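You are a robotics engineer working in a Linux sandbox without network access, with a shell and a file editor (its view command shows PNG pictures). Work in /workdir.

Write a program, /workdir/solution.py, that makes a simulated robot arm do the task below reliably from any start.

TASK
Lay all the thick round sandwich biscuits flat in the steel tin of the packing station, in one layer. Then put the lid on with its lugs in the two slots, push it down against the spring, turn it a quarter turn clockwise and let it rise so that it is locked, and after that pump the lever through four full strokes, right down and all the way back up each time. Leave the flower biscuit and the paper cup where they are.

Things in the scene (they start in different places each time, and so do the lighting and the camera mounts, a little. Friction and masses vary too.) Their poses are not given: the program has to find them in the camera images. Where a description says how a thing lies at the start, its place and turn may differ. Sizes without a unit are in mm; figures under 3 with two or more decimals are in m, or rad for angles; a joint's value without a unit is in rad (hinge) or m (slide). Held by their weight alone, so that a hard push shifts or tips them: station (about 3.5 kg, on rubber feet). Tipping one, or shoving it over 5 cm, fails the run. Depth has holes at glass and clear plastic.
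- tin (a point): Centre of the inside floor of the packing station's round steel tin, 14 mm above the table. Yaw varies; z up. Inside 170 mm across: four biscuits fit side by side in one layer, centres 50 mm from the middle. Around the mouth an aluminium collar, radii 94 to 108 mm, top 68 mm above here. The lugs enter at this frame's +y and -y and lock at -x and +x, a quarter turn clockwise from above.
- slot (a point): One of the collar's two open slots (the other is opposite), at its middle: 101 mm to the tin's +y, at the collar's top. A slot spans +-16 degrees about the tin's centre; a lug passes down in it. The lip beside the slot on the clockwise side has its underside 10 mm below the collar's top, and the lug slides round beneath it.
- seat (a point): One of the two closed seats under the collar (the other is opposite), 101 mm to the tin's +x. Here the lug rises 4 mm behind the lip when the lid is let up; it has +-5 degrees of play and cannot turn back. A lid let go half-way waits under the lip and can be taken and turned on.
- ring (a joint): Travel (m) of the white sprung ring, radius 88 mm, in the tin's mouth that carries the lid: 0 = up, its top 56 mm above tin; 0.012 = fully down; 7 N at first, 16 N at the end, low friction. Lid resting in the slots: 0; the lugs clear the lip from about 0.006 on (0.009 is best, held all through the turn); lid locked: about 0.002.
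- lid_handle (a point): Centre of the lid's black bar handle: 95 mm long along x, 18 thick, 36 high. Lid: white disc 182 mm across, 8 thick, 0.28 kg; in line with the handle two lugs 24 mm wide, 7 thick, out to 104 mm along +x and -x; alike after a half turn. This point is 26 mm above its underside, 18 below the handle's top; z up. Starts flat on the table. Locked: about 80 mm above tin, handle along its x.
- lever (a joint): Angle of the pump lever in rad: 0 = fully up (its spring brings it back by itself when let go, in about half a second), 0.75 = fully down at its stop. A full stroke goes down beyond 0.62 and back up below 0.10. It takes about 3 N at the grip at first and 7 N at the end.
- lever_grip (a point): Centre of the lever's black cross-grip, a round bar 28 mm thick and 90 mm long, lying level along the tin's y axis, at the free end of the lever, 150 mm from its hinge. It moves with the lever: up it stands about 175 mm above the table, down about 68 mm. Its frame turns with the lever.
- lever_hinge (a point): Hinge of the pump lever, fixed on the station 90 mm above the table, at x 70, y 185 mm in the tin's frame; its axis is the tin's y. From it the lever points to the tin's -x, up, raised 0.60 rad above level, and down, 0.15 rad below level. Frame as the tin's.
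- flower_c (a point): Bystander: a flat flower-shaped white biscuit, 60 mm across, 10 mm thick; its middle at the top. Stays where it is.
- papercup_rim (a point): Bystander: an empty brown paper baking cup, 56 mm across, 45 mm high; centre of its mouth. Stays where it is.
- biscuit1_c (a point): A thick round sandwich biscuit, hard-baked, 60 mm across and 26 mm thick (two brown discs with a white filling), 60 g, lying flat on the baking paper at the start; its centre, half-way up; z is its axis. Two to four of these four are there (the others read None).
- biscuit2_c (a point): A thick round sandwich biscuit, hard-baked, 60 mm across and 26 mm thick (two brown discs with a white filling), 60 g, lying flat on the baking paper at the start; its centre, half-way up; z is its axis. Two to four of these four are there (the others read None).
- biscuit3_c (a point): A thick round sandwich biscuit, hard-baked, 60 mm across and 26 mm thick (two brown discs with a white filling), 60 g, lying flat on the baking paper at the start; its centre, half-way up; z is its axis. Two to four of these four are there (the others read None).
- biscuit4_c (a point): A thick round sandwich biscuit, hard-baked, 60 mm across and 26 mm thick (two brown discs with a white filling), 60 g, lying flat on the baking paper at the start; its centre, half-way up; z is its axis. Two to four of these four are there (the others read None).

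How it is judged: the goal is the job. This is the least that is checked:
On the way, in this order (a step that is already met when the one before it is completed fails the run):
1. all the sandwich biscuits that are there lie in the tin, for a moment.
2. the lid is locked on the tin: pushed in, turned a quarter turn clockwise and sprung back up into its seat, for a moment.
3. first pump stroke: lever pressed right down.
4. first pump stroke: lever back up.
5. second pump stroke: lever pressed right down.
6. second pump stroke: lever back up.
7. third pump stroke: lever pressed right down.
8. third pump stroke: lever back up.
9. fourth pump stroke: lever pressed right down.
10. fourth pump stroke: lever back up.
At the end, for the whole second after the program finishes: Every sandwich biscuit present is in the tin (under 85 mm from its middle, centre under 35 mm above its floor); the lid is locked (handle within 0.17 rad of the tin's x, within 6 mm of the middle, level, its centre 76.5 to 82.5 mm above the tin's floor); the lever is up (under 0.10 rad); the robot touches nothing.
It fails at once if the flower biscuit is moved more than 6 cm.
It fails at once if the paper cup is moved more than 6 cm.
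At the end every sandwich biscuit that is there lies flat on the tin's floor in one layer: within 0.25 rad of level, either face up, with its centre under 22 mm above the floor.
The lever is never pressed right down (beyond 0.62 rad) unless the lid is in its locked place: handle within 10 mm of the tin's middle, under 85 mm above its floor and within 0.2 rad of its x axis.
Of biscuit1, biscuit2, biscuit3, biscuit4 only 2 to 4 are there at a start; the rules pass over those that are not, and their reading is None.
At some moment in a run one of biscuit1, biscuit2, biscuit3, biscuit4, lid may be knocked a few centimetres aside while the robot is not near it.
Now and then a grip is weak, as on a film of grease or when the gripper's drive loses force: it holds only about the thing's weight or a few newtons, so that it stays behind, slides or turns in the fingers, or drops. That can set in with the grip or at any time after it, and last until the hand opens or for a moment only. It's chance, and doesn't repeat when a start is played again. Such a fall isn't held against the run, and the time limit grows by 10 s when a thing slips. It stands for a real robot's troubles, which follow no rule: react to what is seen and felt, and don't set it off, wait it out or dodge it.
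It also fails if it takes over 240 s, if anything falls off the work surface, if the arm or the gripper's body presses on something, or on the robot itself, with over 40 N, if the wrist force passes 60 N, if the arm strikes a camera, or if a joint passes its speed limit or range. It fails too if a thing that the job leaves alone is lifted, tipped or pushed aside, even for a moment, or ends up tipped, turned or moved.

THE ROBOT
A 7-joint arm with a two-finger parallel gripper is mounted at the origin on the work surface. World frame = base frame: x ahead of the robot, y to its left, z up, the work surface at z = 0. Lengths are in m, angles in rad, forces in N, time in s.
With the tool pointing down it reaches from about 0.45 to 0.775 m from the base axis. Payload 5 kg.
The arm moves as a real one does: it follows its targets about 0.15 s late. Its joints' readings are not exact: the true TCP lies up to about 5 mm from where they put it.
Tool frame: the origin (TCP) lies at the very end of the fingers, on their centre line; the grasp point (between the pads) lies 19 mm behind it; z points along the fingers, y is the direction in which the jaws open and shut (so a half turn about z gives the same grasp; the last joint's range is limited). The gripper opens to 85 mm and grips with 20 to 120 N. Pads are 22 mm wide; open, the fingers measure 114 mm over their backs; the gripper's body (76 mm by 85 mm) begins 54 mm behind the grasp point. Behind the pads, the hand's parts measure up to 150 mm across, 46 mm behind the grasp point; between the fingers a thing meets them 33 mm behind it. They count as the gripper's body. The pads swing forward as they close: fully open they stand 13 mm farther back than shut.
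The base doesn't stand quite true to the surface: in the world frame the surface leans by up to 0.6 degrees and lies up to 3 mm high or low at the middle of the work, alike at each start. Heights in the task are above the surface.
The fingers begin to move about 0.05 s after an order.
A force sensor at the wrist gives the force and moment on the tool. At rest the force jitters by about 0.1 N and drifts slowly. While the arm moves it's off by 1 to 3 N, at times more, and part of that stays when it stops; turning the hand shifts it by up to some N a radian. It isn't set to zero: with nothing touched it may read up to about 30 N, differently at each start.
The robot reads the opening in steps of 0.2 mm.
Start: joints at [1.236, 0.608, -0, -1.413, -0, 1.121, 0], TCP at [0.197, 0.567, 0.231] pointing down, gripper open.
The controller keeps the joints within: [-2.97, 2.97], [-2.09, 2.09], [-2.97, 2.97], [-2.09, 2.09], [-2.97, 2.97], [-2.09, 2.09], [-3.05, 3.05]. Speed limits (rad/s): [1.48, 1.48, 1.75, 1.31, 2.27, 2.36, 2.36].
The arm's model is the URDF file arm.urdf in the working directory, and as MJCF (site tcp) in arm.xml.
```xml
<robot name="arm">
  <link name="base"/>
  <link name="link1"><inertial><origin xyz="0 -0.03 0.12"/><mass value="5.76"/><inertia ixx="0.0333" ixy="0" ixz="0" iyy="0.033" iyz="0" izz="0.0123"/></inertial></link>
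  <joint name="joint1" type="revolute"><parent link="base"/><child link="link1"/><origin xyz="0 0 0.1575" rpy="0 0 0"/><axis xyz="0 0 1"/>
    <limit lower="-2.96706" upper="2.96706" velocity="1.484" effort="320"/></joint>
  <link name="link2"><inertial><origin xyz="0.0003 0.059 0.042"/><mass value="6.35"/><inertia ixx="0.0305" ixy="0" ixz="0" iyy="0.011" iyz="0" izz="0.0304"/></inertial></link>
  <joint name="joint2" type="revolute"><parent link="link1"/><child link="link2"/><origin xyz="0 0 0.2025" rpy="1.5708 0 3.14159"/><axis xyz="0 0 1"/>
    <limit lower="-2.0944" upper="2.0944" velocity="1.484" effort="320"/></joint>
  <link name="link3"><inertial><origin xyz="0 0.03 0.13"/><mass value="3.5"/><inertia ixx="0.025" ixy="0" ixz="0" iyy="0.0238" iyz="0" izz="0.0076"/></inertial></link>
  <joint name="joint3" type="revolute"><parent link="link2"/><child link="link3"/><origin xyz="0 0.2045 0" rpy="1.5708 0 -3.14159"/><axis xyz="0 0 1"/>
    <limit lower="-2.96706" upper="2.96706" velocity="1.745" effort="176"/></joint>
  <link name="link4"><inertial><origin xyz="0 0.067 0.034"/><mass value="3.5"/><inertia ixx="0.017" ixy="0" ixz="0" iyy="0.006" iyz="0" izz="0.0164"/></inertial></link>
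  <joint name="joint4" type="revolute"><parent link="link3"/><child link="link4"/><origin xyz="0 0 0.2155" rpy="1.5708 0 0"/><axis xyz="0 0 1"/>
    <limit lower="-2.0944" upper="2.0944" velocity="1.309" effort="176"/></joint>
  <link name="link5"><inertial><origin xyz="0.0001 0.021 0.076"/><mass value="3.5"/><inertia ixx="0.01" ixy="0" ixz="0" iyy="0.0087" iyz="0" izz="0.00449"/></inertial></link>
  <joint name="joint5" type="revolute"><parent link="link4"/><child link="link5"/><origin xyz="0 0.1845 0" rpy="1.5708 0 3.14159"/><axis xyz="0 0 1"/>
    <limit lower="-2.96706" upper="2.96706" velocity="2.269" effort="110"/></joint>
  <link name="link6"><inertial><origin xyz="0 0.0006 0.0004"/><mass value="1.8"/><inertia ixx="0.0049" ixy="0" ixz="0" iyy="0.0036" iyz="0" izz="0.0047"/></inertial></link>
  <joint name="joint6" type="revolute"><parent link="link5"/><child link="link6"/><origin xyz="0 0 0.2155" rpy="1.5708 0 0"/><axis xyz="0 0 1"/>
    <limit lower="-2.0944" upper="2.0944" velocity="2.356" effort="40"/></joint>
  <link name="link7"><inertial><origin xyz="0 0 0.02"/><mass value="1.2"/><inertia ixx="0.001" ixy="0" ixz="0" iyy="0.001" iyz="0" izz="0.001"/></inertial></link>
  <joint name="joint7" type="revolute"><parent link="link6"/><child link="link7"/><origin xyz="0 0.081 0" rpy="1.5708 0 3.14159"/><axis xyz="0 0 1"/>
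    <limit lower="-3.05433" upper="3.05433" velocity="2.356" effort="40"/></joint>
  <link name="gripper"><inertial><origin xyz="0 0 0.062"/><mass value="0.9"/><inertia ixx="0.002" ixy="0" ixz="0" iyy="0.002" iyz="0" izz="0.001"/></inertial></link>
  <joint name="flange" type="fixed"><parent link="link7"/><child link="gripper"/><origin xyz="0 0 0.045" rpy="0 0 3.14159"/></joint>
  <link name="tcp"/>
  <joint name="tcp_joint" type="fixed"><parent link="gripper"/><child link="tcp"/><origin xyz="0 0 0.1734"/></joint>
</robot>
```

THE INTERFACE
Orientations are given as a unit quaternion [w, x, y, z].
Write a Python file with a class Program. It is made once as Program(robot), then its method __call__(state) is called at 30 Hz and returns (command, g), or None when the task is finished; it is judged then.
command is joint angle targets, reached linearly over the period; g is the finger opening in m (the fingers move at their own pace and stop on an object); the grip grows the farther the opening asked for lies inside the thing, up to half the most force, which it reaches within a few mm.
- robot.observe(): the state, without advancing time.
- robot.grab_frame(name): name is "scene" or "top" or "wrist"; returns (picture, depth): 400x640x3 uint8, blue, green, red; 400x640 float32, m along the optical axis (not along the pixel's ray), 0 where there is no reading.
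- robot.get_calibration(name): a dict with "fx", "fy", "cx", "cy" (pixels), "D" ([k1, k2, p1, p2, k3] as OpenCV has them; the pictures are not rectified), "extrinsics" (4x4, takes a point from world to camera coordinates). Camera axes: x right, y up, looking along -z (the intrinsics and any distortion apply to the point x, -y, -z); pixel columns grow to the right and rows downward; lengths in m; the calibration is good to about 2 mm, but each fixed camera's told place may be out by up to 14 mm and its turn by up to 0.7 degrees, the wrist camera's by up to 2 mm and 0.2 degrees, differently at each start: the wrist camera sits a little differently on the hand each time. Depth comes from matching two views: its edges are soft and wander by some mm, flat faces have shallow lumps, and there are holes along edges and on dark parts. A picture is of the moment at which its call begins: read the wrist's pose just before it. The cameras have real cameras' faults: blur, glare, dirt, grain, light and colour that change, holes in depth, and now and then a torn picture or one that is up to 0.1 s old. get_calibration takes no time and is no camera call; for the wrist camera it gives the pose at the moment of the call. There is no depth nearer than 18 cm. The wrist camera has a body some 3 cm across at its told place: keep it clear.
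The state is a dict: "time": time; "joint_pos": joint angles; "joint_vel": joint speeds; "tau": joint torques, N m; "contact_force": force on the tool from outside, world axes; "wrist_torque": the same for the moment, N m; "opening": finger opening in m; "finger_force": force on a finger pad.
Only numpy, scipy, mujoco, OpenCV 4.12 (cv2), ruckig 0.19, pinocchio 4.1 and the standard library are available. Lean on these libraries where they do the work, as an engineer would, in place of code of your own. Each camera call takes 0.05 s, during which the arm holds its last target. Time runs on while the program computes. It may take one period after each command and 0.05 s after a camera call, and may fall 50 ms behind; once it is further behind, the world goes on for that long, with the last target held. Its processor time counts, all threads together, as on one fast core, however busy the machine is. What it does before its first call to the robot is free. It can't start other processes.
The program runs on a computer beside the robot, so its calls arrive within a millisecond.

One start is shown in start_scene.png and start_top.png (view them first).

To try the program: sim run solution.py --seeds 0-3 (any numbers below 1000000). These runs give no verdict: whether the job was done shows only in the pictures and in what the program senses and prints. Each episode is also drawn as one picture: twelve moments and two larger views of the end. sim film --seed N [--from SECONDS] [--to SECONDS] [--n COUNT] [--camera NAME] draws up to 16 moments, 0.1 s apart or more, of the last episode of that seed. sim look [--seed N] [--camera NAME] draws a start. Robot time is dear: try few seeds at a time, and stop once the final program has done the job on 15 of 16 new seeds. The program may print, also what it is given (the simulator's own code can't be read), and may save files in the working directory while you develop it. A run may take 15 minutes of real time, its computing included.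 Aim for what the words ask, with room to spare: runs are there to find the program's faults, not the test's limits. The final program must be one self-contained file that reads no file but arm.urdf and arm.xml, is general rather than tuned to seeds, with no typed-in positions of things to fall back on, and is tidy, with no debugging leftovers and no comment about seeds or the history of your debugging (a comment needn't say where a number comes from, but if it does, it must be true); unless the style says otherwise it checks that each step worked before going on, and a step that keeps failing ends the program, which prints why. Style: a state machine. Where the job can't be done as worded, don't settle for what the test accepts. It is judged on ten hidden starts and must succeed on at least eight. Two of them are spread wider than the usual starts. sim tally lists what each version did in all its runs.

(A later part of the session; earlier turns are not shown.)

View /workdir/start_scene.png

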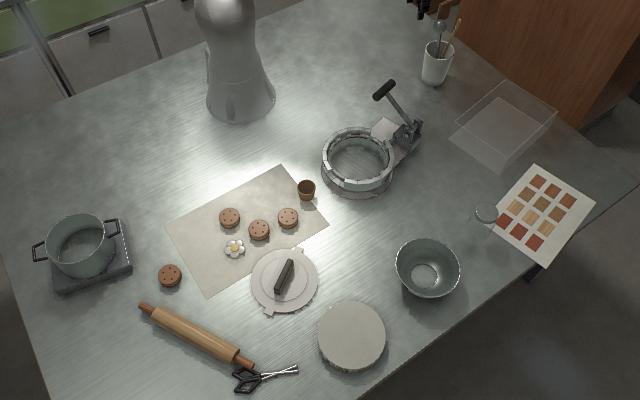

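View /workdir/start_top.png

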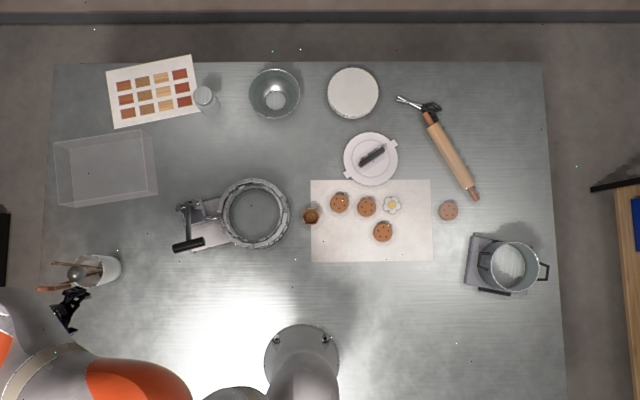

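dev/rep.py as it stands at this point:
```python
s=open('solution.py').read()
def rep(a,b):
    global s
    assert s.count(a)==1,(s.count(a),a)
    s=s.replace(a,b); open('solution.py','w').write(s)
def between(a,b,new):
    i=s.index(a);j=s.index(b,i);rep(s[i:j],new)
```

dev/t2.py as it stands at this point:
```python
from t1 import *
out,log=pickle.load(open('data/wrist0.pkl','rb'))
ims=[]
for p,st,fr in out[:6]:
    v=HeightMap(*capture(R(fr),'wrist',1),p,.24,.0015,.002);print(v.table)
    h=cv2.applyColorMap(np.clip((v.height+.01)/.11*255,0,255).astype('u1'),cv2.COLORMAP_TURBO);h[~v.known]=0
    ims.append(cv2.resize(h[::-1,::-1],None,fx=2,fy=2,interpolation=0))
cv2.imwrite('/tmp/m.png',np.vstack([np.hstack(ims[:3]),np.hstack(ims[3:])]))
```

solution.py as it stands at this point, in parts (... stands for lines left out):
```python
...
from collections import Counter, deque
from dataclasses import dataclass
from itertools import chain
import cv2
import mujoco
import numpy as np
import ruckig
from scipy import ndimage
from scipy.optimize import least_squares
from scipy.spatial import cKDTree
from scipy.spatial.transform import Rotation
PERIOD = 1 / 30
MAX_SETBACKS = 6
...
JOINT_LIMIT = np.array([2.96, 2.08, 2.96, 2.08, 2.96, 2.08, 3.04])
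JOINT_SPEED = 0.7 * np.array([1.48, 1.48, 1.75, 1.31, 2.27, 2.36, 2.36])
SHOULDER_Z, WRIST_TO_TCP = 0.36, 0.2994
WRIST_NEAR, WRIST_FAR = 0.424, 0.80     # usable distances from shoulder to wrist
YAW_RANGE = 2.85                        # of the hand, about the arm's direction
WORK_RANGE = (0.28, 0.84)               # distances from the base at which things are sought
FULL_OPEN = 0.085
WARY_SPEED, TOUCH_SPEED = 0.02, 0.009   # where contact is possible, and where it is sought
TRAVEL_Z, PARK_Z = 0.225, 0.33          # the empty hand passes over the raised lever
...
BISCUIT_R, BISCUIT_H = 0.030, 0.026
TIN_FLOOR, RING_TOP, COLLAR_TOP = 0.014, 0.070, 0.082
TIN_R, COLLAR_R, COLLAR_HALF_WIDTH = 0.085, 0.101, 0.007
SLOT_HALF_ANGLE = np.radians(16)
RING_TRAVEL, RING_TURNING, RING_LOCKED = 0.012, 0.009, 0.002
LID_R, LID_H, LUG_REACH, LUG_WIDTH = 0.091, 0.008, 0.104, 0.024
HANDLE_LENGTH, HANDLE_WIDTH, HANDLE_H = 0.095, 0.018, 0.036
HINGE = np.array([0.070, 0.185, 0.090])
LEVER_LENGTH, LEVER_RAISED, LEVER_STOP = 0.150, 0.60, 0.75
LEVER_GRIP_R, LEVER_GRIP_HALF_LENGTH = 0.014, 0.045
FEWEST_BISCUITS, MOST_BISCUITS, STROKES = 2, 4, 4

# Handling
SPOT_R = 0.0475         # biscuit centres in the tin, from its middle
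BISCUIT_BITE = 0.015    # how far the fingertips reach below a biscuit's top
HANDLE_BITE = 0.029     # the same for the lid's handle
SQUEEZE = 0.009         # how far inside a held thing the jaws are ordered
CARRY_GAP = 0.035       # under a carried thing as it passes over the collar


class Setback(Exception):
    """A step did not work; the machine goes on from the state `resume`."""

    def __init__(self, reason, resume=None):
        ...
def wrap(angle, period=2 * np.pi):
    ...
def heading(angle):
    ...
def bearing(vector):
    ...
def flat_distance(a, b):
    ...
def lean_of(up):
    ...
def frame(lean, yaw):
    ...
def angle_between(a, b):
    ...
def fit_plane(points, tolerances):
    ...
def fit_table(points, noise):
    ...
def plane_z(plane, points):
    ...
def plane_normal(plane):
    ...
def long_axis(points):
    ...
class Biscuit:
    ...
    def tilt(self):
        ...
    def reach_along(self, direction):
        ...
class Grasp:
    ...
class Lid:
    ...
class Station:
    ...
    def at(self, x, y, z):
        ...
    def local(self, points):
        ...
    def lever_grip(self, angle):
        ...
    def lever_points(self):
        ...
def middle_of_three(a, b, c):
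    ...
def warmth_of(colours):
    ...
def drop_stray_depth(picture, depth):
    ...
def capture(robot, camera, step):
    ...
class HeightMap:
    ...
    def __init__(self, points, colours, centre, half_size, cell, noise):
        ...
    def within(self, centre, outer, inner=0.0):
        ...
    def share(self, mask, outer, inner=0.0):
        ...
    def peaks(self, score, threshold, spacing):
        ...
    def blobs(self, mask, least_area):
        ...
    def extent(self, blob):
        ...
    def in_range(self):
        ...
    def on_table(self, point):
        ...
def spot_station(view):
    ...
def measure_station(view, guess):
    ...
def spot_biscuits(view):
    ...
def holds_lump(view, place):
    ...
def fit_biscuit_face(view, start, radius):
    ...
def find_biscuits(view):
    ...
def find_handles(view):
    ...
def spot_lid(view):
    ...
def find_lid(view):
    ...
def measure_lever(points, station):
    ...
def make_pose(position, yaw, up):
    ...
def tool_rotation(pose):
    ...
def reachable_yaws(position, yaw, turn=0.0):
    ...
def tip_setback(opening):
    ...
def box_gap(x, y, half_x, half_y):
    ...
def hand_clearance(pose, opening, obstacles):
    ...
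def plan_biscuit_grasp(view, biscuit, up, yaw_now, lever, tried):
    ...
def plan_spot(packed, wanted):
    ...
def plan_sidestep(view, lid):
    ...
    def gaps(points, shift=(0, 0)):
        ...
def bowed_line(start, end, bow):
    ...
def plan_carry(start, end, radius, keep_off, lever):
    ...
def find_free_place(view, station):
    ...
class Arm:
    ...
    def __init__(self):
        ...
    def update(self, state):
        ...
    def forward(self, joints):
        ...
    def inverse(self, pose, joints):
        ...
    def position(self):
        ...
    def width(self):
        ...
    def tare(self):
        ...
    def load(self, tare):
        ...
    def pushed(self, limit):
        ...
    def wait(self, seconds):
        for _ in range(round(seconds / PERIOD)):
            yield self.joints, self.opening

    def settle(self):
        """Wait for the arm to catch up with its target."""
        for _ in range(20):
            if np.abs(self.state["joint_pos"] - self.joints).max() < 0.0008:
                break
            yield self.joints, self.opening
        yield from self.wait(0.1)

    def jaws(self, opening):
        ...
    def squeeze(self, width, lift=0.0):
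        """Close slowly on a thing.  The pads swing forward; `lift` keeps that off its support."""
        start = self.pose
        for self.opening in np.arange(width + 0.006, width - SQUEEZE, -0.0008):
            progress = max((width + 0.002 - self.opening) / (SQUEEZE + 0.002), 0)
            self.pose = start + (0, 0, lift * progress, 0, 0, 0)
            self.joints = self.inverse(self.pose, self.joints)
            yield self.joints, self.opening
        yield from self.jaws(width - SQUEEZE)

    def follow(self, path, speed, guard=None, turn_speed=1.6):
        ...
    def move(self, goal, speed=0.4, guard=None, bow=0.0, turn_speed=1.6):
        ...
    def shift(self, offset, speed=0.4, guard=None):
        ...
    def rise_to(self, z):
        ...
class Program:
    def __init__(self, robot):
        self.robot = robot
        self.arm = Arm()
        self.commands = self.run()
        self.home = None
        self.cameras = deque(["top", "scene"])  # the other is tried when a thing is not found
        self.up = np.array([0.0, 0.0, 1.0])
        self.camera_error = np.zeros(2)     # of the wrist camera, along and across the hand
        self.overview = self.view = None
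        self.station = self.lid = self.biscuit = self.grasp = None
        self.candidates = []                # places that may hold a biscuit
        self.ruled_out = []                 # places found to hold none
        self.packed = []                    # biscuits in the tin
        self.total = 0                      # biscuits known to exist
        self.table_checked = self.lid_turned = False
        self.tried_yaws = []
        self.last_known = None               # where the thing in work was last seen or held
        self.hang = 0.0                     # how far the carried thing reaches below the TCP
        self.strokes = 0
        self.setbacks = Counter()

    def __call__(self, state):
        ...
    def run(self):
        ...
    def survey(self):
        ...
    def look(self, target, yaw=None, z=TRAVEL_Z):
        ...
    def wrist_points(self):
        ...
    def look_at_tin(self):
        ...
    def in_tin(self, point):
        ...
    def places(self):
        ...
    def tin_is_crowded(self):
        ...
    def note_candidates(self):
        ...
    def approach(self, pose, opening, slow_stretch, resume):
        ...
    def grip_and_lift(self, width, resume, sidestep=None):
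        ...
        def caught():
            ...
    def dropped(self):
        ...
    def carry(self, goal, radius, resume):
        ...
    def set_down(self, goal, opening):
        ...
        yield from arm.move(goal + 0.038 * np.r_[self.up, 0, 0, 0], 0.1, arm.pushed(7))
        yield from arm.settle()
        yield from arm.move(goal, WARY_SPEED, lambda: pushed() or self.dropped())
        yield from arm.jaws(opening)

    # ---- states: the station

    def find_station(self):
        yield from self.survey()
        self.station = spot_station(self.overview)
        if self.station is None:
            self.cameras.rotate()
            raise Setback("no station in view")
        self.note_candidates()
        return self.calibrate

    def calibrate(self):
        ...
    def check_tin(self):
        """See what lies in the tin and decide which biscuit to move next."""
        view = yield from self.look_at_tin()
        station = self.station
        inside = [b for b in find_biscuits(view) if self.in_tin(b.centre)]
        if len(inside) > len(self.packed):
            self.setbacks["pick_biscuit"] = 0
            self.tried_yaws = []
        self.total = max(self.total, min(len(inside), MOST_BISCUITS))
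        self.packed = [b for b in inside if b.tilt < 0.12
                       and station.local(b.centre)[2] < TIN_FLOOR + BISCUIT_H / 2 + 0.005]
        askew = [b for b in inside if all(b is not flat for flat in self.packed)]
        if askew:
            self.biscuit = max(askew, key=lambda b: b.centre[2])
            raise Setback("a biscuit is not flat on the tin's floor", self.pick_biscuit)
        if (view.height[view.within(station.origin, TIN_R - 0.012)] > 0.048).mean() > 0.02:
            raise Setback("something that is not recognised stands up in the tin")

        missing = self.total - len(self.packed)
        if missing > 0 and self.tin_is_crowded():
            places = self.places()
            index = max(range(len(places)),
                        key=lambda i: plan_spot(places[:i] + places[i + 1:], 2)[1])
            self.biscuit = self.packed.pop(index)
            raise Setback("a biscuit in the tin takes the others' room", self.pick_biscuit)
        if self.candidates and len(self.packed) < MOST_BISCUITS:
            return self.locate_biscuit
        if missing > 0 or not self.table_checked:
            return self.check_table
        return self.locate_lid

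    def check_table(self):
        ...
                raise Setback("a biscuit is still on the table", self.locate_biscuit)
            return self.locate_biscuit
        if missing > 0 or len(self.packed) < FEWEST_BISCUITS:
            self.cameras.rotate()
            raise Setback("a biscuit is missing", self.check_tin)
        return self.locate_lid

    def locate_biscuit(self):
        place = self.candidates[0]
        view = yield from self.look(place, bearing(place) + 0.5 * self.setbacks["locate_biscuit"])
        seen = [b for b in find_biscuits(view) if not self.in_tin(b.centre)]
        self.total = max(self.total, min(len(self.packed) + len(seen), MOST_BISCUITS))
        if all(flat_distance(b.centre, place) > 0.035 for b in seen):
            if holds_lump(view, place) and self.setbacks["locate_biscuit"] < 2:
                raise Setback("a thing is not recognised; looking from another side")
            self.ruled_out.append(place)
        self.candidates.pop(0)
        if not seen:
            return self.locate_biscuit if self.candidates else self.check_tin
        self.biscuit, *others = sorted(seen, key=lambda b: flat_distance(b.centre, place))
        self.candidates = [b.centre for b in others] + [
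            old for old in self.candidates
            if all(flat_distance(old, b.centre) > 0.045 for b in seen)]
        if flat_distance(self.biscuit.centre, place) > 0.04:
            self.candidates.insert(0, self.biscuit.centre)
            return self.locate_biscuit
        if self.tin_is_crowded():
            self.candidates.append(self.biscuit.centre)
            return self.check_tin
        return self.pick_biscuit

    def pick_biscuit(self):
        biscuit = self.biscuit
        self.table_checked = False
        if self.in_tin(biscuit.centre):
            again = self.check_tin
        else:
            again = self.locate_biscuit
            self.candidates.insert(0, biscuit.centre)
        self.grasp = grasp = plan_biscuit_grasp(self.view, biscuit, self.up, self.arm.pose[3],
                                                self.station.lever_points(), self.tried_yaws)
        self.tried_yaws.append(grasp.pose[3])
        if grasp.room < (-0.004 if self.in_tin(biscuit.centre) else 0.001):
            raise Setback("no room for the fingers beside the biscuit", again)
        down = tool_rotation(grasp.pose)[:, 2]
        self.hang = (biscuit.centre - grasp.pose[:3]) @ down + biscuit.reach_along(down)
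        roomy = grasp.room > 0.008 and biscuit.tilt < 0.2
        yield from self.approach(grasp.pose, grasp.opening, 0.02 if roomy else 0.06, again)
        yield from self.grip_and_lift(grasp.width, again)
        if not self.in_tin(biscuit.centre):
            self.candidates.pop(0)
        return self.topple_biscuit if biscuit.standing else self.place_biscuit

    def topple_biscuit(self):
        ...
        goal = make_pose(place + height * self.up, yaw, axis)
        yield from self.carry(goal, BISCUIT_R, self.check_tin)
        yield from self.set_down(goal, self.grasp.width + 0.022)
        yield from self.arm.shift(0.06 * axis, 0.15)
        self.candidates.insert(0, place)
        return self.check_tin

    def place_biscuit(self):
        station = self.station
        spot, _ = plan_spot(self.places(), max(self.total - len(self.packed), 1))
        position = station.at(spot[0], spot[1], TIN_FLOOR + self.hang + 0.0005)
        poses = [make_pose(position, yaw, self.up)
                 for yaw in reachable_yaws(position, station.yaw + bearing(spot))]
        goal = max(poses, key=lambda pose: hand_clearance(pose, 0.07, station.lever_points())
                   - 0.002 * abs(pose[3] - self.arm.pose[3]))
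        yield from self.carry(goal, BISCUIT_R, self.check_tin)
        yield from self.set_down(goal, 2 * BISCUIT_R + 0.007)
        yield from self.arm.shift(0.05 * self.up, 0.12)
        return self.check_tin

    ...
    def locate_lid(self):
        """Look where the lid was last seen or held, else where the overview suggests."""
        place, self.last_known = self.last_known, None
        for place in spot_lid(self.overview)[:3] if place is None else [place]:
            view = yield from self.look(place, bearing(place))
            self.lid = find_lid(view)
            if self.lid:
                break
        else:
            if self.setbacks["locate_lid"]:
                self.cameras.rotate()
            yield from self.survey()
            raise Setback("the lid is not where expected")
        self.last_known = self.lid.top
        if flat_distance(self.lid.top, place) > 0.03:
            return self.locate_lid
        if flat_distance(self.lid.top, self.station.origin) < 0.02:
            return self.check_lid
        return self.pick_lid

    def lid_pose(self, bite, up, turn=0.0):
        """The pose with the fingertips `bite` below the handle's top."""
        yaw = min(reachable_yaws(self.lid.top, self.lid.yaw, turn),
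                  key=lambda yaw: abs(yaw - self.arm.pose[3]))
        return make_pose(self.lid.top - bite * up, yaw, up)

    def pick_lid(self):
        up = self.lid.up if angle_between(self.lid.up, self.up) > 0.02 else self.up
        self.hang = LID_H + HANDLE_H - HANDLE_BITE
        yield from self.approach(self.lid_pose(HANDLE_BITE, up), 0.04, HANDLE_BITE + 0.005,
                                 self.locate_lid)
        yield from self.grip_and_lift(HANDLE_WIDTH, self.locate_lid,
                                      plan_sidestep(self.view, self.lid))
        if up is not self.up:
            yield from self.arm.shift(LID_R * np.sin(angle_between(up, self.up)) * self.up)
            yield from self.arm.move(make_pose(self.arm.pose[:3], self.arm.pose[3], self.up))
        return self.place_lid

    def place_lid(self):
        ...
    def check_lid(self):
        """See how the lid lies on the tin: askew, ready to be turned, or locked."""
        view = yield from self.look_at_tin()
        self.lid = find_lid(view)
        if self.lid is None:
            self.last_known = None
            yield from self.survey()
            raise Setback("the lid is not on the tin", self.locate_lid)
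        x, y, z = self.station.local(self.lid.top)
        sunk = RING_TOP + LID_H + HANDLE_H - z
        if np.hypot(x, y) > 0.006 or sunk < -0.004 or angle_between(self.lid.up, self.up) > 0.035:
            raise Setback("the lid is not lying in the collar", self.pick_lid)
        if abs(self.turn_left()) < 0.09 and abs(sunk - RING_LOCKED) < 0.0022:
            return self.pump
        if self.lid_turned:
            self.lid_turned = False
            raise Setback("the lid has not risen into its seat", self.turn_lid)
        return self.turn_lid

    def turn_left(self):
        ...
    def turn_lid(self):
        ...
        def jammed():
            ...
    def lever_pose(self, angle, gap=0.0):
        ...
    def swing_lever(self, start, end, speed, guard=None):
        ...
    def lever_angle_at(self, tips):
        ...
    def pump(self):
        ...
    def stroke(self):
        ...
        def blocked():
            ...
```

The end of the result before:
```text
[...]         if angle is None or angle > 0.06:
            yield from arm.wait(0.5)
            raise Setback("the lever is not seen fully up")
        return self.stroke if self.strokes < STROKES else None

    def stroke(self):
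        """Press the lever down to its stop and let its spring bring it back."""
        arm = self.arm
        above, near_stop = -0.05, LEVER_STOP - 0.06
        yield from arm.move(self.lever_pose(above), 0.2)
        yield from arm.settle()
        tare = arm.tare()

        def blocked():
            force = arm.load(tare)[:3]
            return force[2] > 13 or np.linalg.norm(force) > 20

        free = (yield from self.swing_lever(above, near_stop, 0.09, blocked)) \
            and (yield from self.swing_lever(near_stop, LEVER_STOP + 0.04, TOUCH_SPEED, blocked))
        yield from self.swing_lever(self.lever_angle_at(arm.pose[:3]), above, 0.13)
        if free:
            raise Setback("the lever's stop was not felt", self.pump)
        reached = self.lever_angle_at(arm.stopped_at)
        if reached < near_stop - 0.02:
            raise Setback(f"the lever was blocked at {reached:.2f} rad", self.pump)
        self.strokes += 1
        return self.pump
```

```bash
cd /workdir; cat > dev/p10.py <<'E'
from rep import *
rep('''        for self.opening in np.arange(width + 0.006, width - SQUEEZE, -0.0008):
            progress = max((width + 0.002 - self.opening) / (SQUEEZE + 0.002), 0)
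''','''        for opening in np.arange(width + 0.006, width - SQUEEZE, -0.0008):
            progress = max((width + 0.002 - opening) / (SQUEEZE + 0.002), 0)
''')
rep('''            yield self.joints, self.opening
        yield from self.jaws(width - SQUEEZE)''','''            yield self.joints, opening
        yield from self.jaws(width - SQUEEZE)''')
rep("self.last_known = None               #","self.last_known = None              #")
rep("        self.tried_yaws = []\n        self.last","        self.tried_yaws = []                # of grasps since the last biscuit was packed\n        self.last")
rep("CARRY_GAP = 0.035","CARRY_GAP = 0.040")
between("        if len(inside) > len(self.packed):","        askew = [",'''        self.total = max(self.total, min(len(inside), MOST_BISCUITS))
        packed_before = len(self.packed)
        self.packed = [b for b in inside if b.tilt < 0.12
                       and station.local(b.centre)[2] < TIN_FLOOR + BISCUIT_H / 2 + 0.005]
        if len(self.packed) > packed_before:
            self.setbacks["pick_biscuit"] = 0
            self.tried_yaws = []
''')
rep('''            raise Setback("no room for''','''            self.candidates.reverse()
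            raise Setback("no room for''')
rep('''            raise Setback("the lid is not lying in the collar", self.pick_lid)''','''            self.last_known = self.lid.top
            raise Setback("the lid is not lying in the collar",
                          self.pick_lid if np.hypot(x, y) < 0.03 else self.locate_lid)''')
rep('''    def locate_biscuit(self):
''','''    def locate_biscuit(self):
        """Look closely at the next place that may hold a biscuit."""
''')
rep('''    def pick_biscuit(self):
''','''    def pick_biscuit(self):
        """Grip the chosen biscuit, on the table or in the tin, and lift it."""
''')
rep('''    def place_biscuit(self):
''','''    def place_biscuit(self):
        """Lay the held biscuit on a free place in the tin, the jaws along the wall."""
''')
rep('''    def pick_lid(self):
''','''    def pick_lid(self):
        """Lift the lid by its handle, and level it if it was leaning."""
''')
rep('''    def find_station(self):
''','''    def find_station(self):
        """Find the station and the likely biscuits in the overview."""
''')
E
python dev/p10.py; python -m pyflakes solution.py 2>/dev/null; time sim run solution.py --seeds 100-103
```

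```text
seed 100: ran (121.86 s, 1.38 s of it while the program computed)
  peaks (forces smoothed over 0.04 s; joint_speed as a share of its limit): {'wrist_N': 27.42, 'joint_speed': 0.7}
  printed:
    Done: 2 biscuits flat in the tin; lid locked (handle 80.2 mm up, -0.00 rad); 4 strokes.
seed 101: ran (160.92 s, 1.62 s of it while the program computed)
  peaks (forces smoothed over 0.04 s; joint_speed as a share of its limit): {'wrist_N': 25.47, 'joint_speed': 0.69}
  printed:
    56.9 s, check_tin: a biscuit in the tin takes the others' room
    Done: 4 biscuits flat in the tin; lid locked (handle 80.4 mm up, +0.01 rad); 4 strokes.
seed 102: ran (113.37 s, 1.16 s of it while the program computed)
  peaks (forces smoothed over 0.04 s; joint_speed as a share of its limit): {'wrist_N': 27.96, 'joint_speed': 0.69}
  printed:
    Done: 2 biscuits flat in the tin; lid locked (handle 80.3 mm up, +0.01 rad); 4 strokes.
seed 103: ran (117.76 s, 1.31 s of it while the program computed)
  peaks (forces smoothed over 0.04 s; joint_speed as a share of its limit): {'wrist_N': 27.81, 'joint_speed': 0.68}
  printed:
    Done: 2 biscuits flat in the tin; lid locked (handle 80.3 mm up, -0.00 rad); 4 strokes.
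seed 100 drawn, picture: /workdir/pics/film_24_100.png
seed 101 drawn, picture: /workdir/pics/film_24_101.png
seed 102 drawn, picture: /workdir/pics/film_24_102.png
seed 103 drawn, picture: /workdir/pics/film_24_103.png
4 run

real	3m58.010s
user	0m0.046s
sys	0m0.009s
```

View /workdir/pics/film_24_101.png

```bash
cd /workdir; sim film --seed 101 --from 22 --to 90 --n 16 --camera wrist
```

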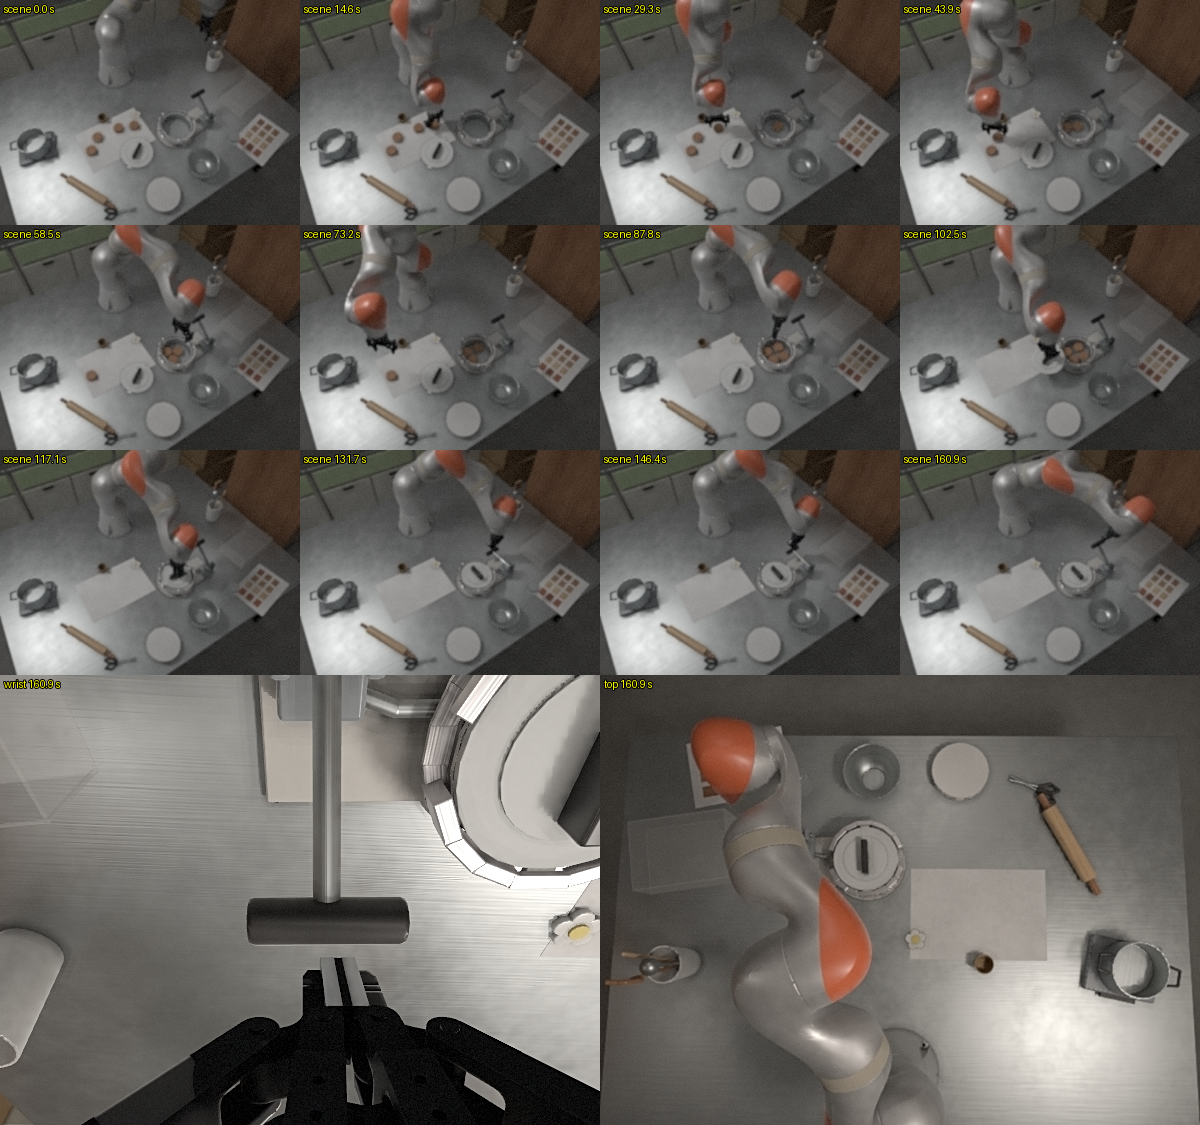

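```text
picture: /workdir/pics/part_2_101.png
```

View /workdir/pics/part_2_101.png

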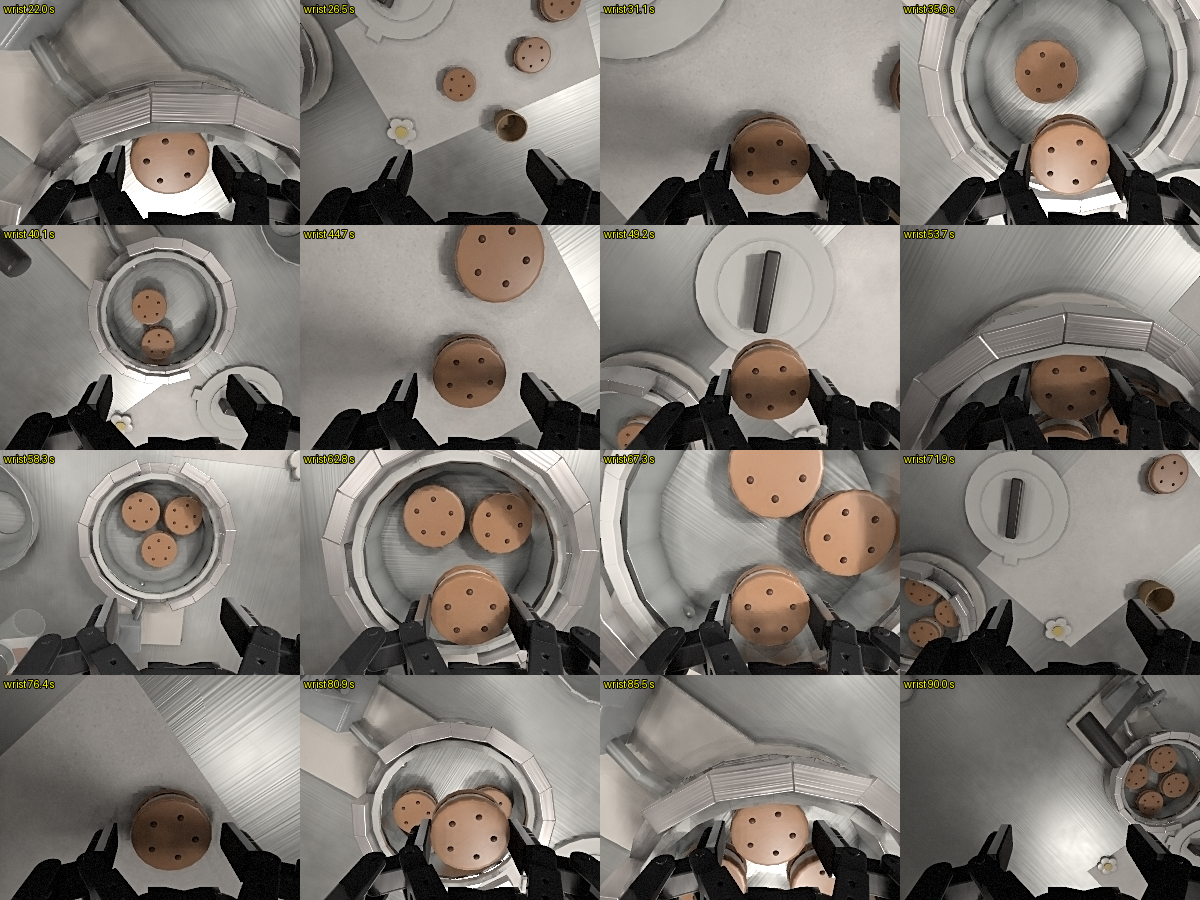

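```bash
cd /workdir; sim run solution.py --seeds 104-109 | grep -v drawn; sim run solution.py --seeds 110-115 | grep -v drawn
```

```text
seed 104: ran (138.22 s, 2.01 s of it while the program computed)
  peaks (forces smoothed over 0.04 s; joint_speed as a share of its limit): {'wrist_N': 30.05, 'joint_speed': 0.69}
  printed:
    Done: 3 biscuits flat in the tin; lid locked (handle 80.5 mm up, +0.01 rad); 4 strokes.
seed 105: ran (118.8 s, 1.5 s of it while the program computed)
  peaks (forces smoothed over 0.04 s; joint_speed as a share of its limit): {'wrist_N': 29.58, 'joint_speed': 0.69}
  printed:
    Done: 2 biscuits flat in the tin; lid locked (handle 80.3 mm up, +0.02 rad); 4 strokes.
seed 106: ran (147.14 s, 1.39 s of it while the program computed)
  peaks (forces smoothed over 0.04 s; joint_speed as a share of its limit): {'wrist_N': 32.97, 'joint_speed': 0.69}
  printed:
    Done: 4 biscuits flat in the tin; lid locked (handle 80.2 mm up, +0.00 rad); 4 strokes.
seed 107: ran (148.71 s, 1.86 s of it while the program computed)
  peaks (forces smoothed over 0.04 s; joint_speed as a share of its limit): {'wrist_N': 30.59, 'joint_speed': 0.69}
  printed:
    Done: 4 biscuits flat in the tin; lid locked (handle 80.1 mm up, +0.00 rad); 4 strokes.
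seed 108: ran (144.67 s, 1.16 s of it while the program computed)
  peaks (forces smoothed over 0.04 s; joint_speed as a share of its limit): {'wrist_N': 28.15, 'joint_speed': 0.69}
  printed:
    Done: 4 biscuits flat in the tin; lid locked (handle 80.5 mm up, +0.02 rad); 4 strokes.
seed 109: ran (146.12 s, 2.0 s of it while the program computed)
  peaks (forces smoothed over 0.04 s; joint_speed as a share of its limit): {'wrist_N': 29.1, 'joint_speed': 0.7}
  printed:
    Done: 4 biscuits flat in the tin; lid locked (handle 80.1 mm up, +0.00 rad); 4 strokes.
6 run
seed 110: ran (135.01 s, 1.77 s of it while the program computed)
  peaks (forces smoothed over 0.04 s; joint_speed as a share of its limit): {'wrist_N': 25.95, 'joint_speed': 0.69}
  printed:
    Done: 3 biscuits flat in the tin; lid locked (handle 80.2 mm up, +0.00 rad); 4 strokes.
seed 111: ran (120.18 s, 1.82 s of it while the program computed)
  peaks (forces smoothed over 0.04 s; joint_speed as a share of its limit): {'wrist_N': 32.82, 'joint_speed': 0.7}
  printed:
    Done: 2 biscuits flat in the tin; lid locked (handle 80.5 mm up, +0.02 rad); 4 strokes.
seed 112: ran (113.3 s, 1.65 s of it while the program computed)
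  peaks (forces smoothed over 0.04 s; joint_speed as a share of its limit): {'wrist_N': 34.09, 'joint_speed': 0.69}
  printed:
    Done: 2 biscuits flat in the tin; lid locked (handle 80.5 mm up, +0.00 rad); 4 strokes.
seed 113: ran (131.64 s, 1.96 s of it while the program computed)
  peaks (forces smoothed over 0.04 s; joint_speed as a share of its limit): {'wrist_N': 30.38, 'joint_speed': 0.7}
  printed:
    Done: 3 biscuits flat in the tin; lid locked (handle 80.5 mm up, -0.00 rad); 4 strokes.
seed 114: ran (131.45 s, 1.8 s of it while the program computed)
  peaks (forces smoothed over 0.04 s; joint_speed as a share of its limit): {'wrist_N': 31.84, 'joint_speed': 0.7}
  printed:
    Done: 3 biscuits flat in the tin; lid locked (handle 80.4 mm up, +0.01 rad); 4 strokes.
seed 115: ran (144.79 s, 1.88 s of it while the program computed)
  peaks (forces smoothed over 0.04 s; joint_speed as a share of its limit): {'wrist_N': 33.46, 'joint_speed': 0.69}
  printed:
    Done: 4 biscuits flat in the tin; lid locked (handle 80.6 mm up, +0.00 rad); 4 strokes.
6 run
```

```bash
cd /workdir; python - <<'E'
import cv2,glob,numpy as np
T=[]
for s in range(100,116):
    a=cv2.imread(sorted(glob.glob(f'pics/film_*_{s}.png'))[-1])
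    c=lambda x,y:cv2.resize(a[y+75:y+195,x+45:x+225],None,fx=1.75,fy=1.75,interpolation=cv2.INTER_CUBIC)
    top=cv2.resize(a[770:1010,780:1120],(298,210))
    t=np.hstack([c(0,0),c(900,450),top]);cv2.putText(t,str(s),(3,18),0,.6,(0,255,255),2);T.append(t)
cv2.imwrite('/tmp/m.png',np.vstack([np.hstack(T[i:i+2]) for i in range(0,16,2)]))
E
sim tally | tail -25; grep -n -i 'seed\|debug\|TODO' solution.py; python - <<'E'
import re
s=open('/workdir/solution.py').read()
print([w for w in set(re.findall(r'\b[A-Z_]{4,}\b|(?<=def )\w+',s)) if len(re.findall(r'\b'+w+r'\b',s))<2])
E
```

View /tmp/m.png

```text
versions 1-1: 1 runs
version 2, dev/probe.py: 8 runs, on seeds 1-8; peak wrist force 0 N, highest fall 0 mm, largest shift of a thing to be left alone 0 mm
version 3, dev/probe2.py: 1 runs, on seeds 0; peak wrist force 2 N, highest fall 0 mm, largest shift of a thing to be left alone 0 mm
version 4, dev/dbg.py: 1 runs, on seeds 0; peak wrist force 16 N, highest fall 0 mm, largest shift of a thing to be left alone 0 mm
version 5, dev/dbg.py: 1 runs, on seeds 0; peak wrist force 33 N, highest fall 0 mm, largest shift of a thing to be left alone 0 mm
version 6, dev/dbg.py: 2 runs, on seeds 1-2; peak wrist force 32 N, highest fall 0 mm, largest shift of a thing to be left alone 0 mm
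version 7, dev/ia.py: 1 runs, on seeds 4; peak wrist force 60 N, highest fall 47 mm, largest shift of a thing to be left alone 0 mm
version 8, dev/ib.py: 1 runs, on seeds 7; peak wrist force 36 N, highest fall 36 mm, largest shift of a thing to be left alone 0 mm
version 9, dev/ia.py: 1 runs, on seeds 4; peak wrist force 2 N, highest fall 39 mm, largest shift of a thing to be left alone 0 mm
version 10, dev/ib.py: 1 runs, on seeds 8; peak wrist force 34 N, highest fall 84 mm, largest shift of a thing to be left alone 0 mm
version 11, dev/ib.py: 1 runs, on seeds 0; peak wrist force 36 N, highest fall 79 mm, largest shift of a thing to be left alone 0 mm
version 12, dev/ia.py: 1 runs, on seeds 4; peak wrist force 32 N, highest fall 27 mm, largest shift of a thing to be left alone 0 mm
version 13, solution.py as it stands: 16 runs, on seeds 100-115; peak wrist force 34 N, highest fall 5 mm, largest shift of a thing to be left alone 0 mm
['MORPH_ELLIPSE', 'CC_STAT_AREA', '__call__', 'MORPH_OPEN', 'MORPH_TOPHAT', 'BORDER_CONSTANT']
```

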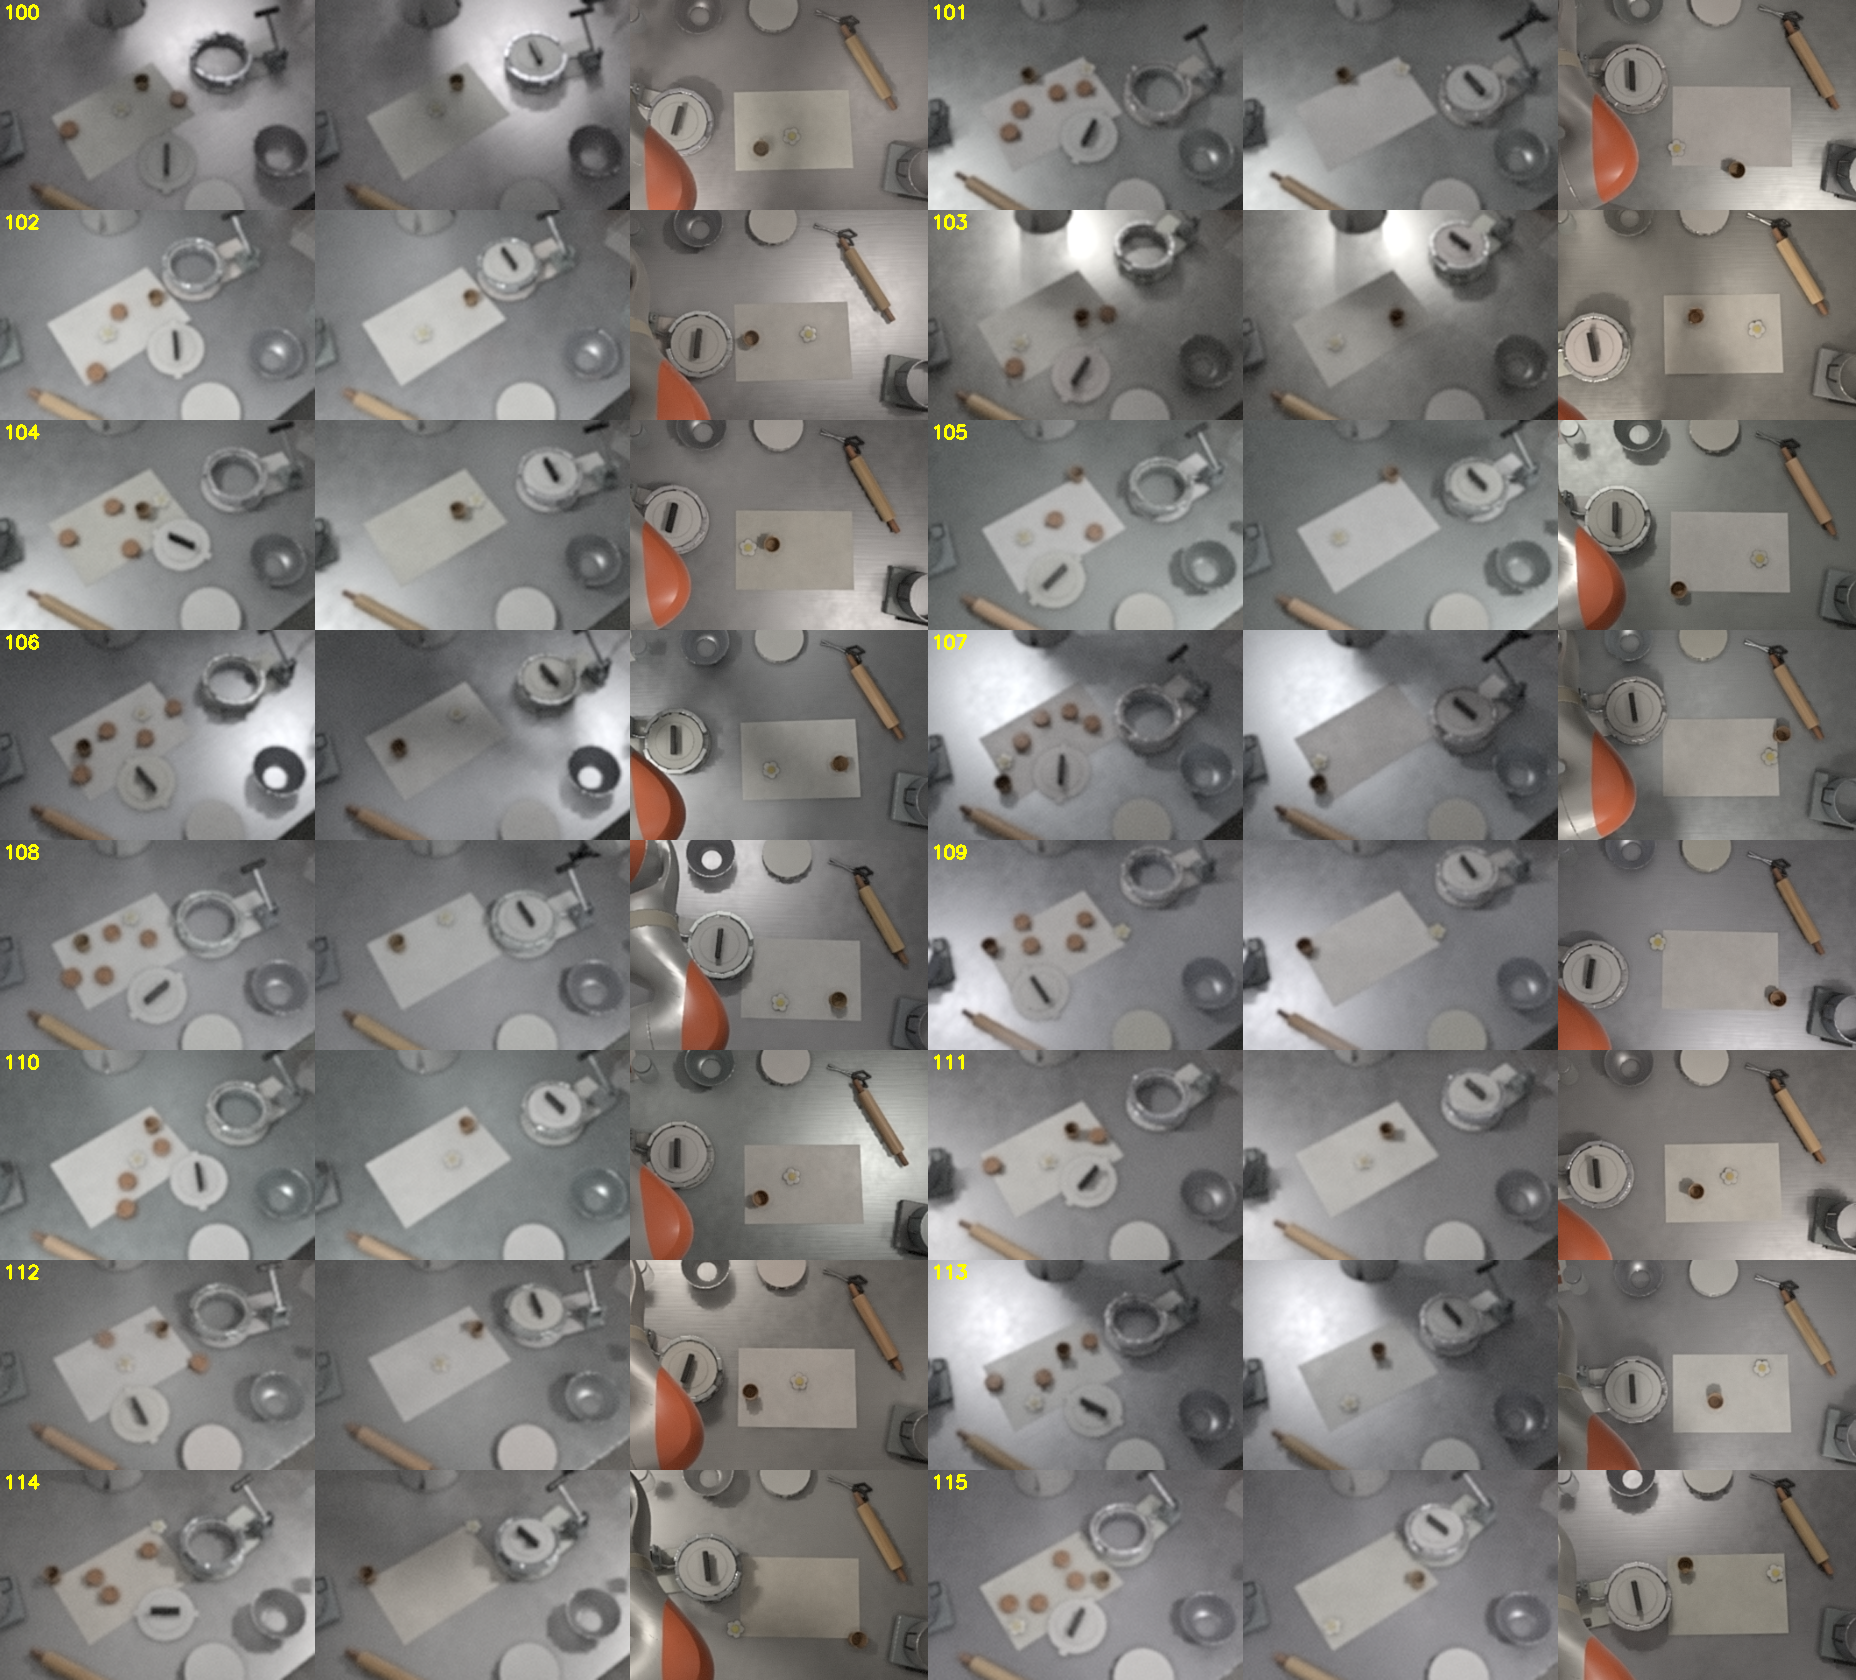

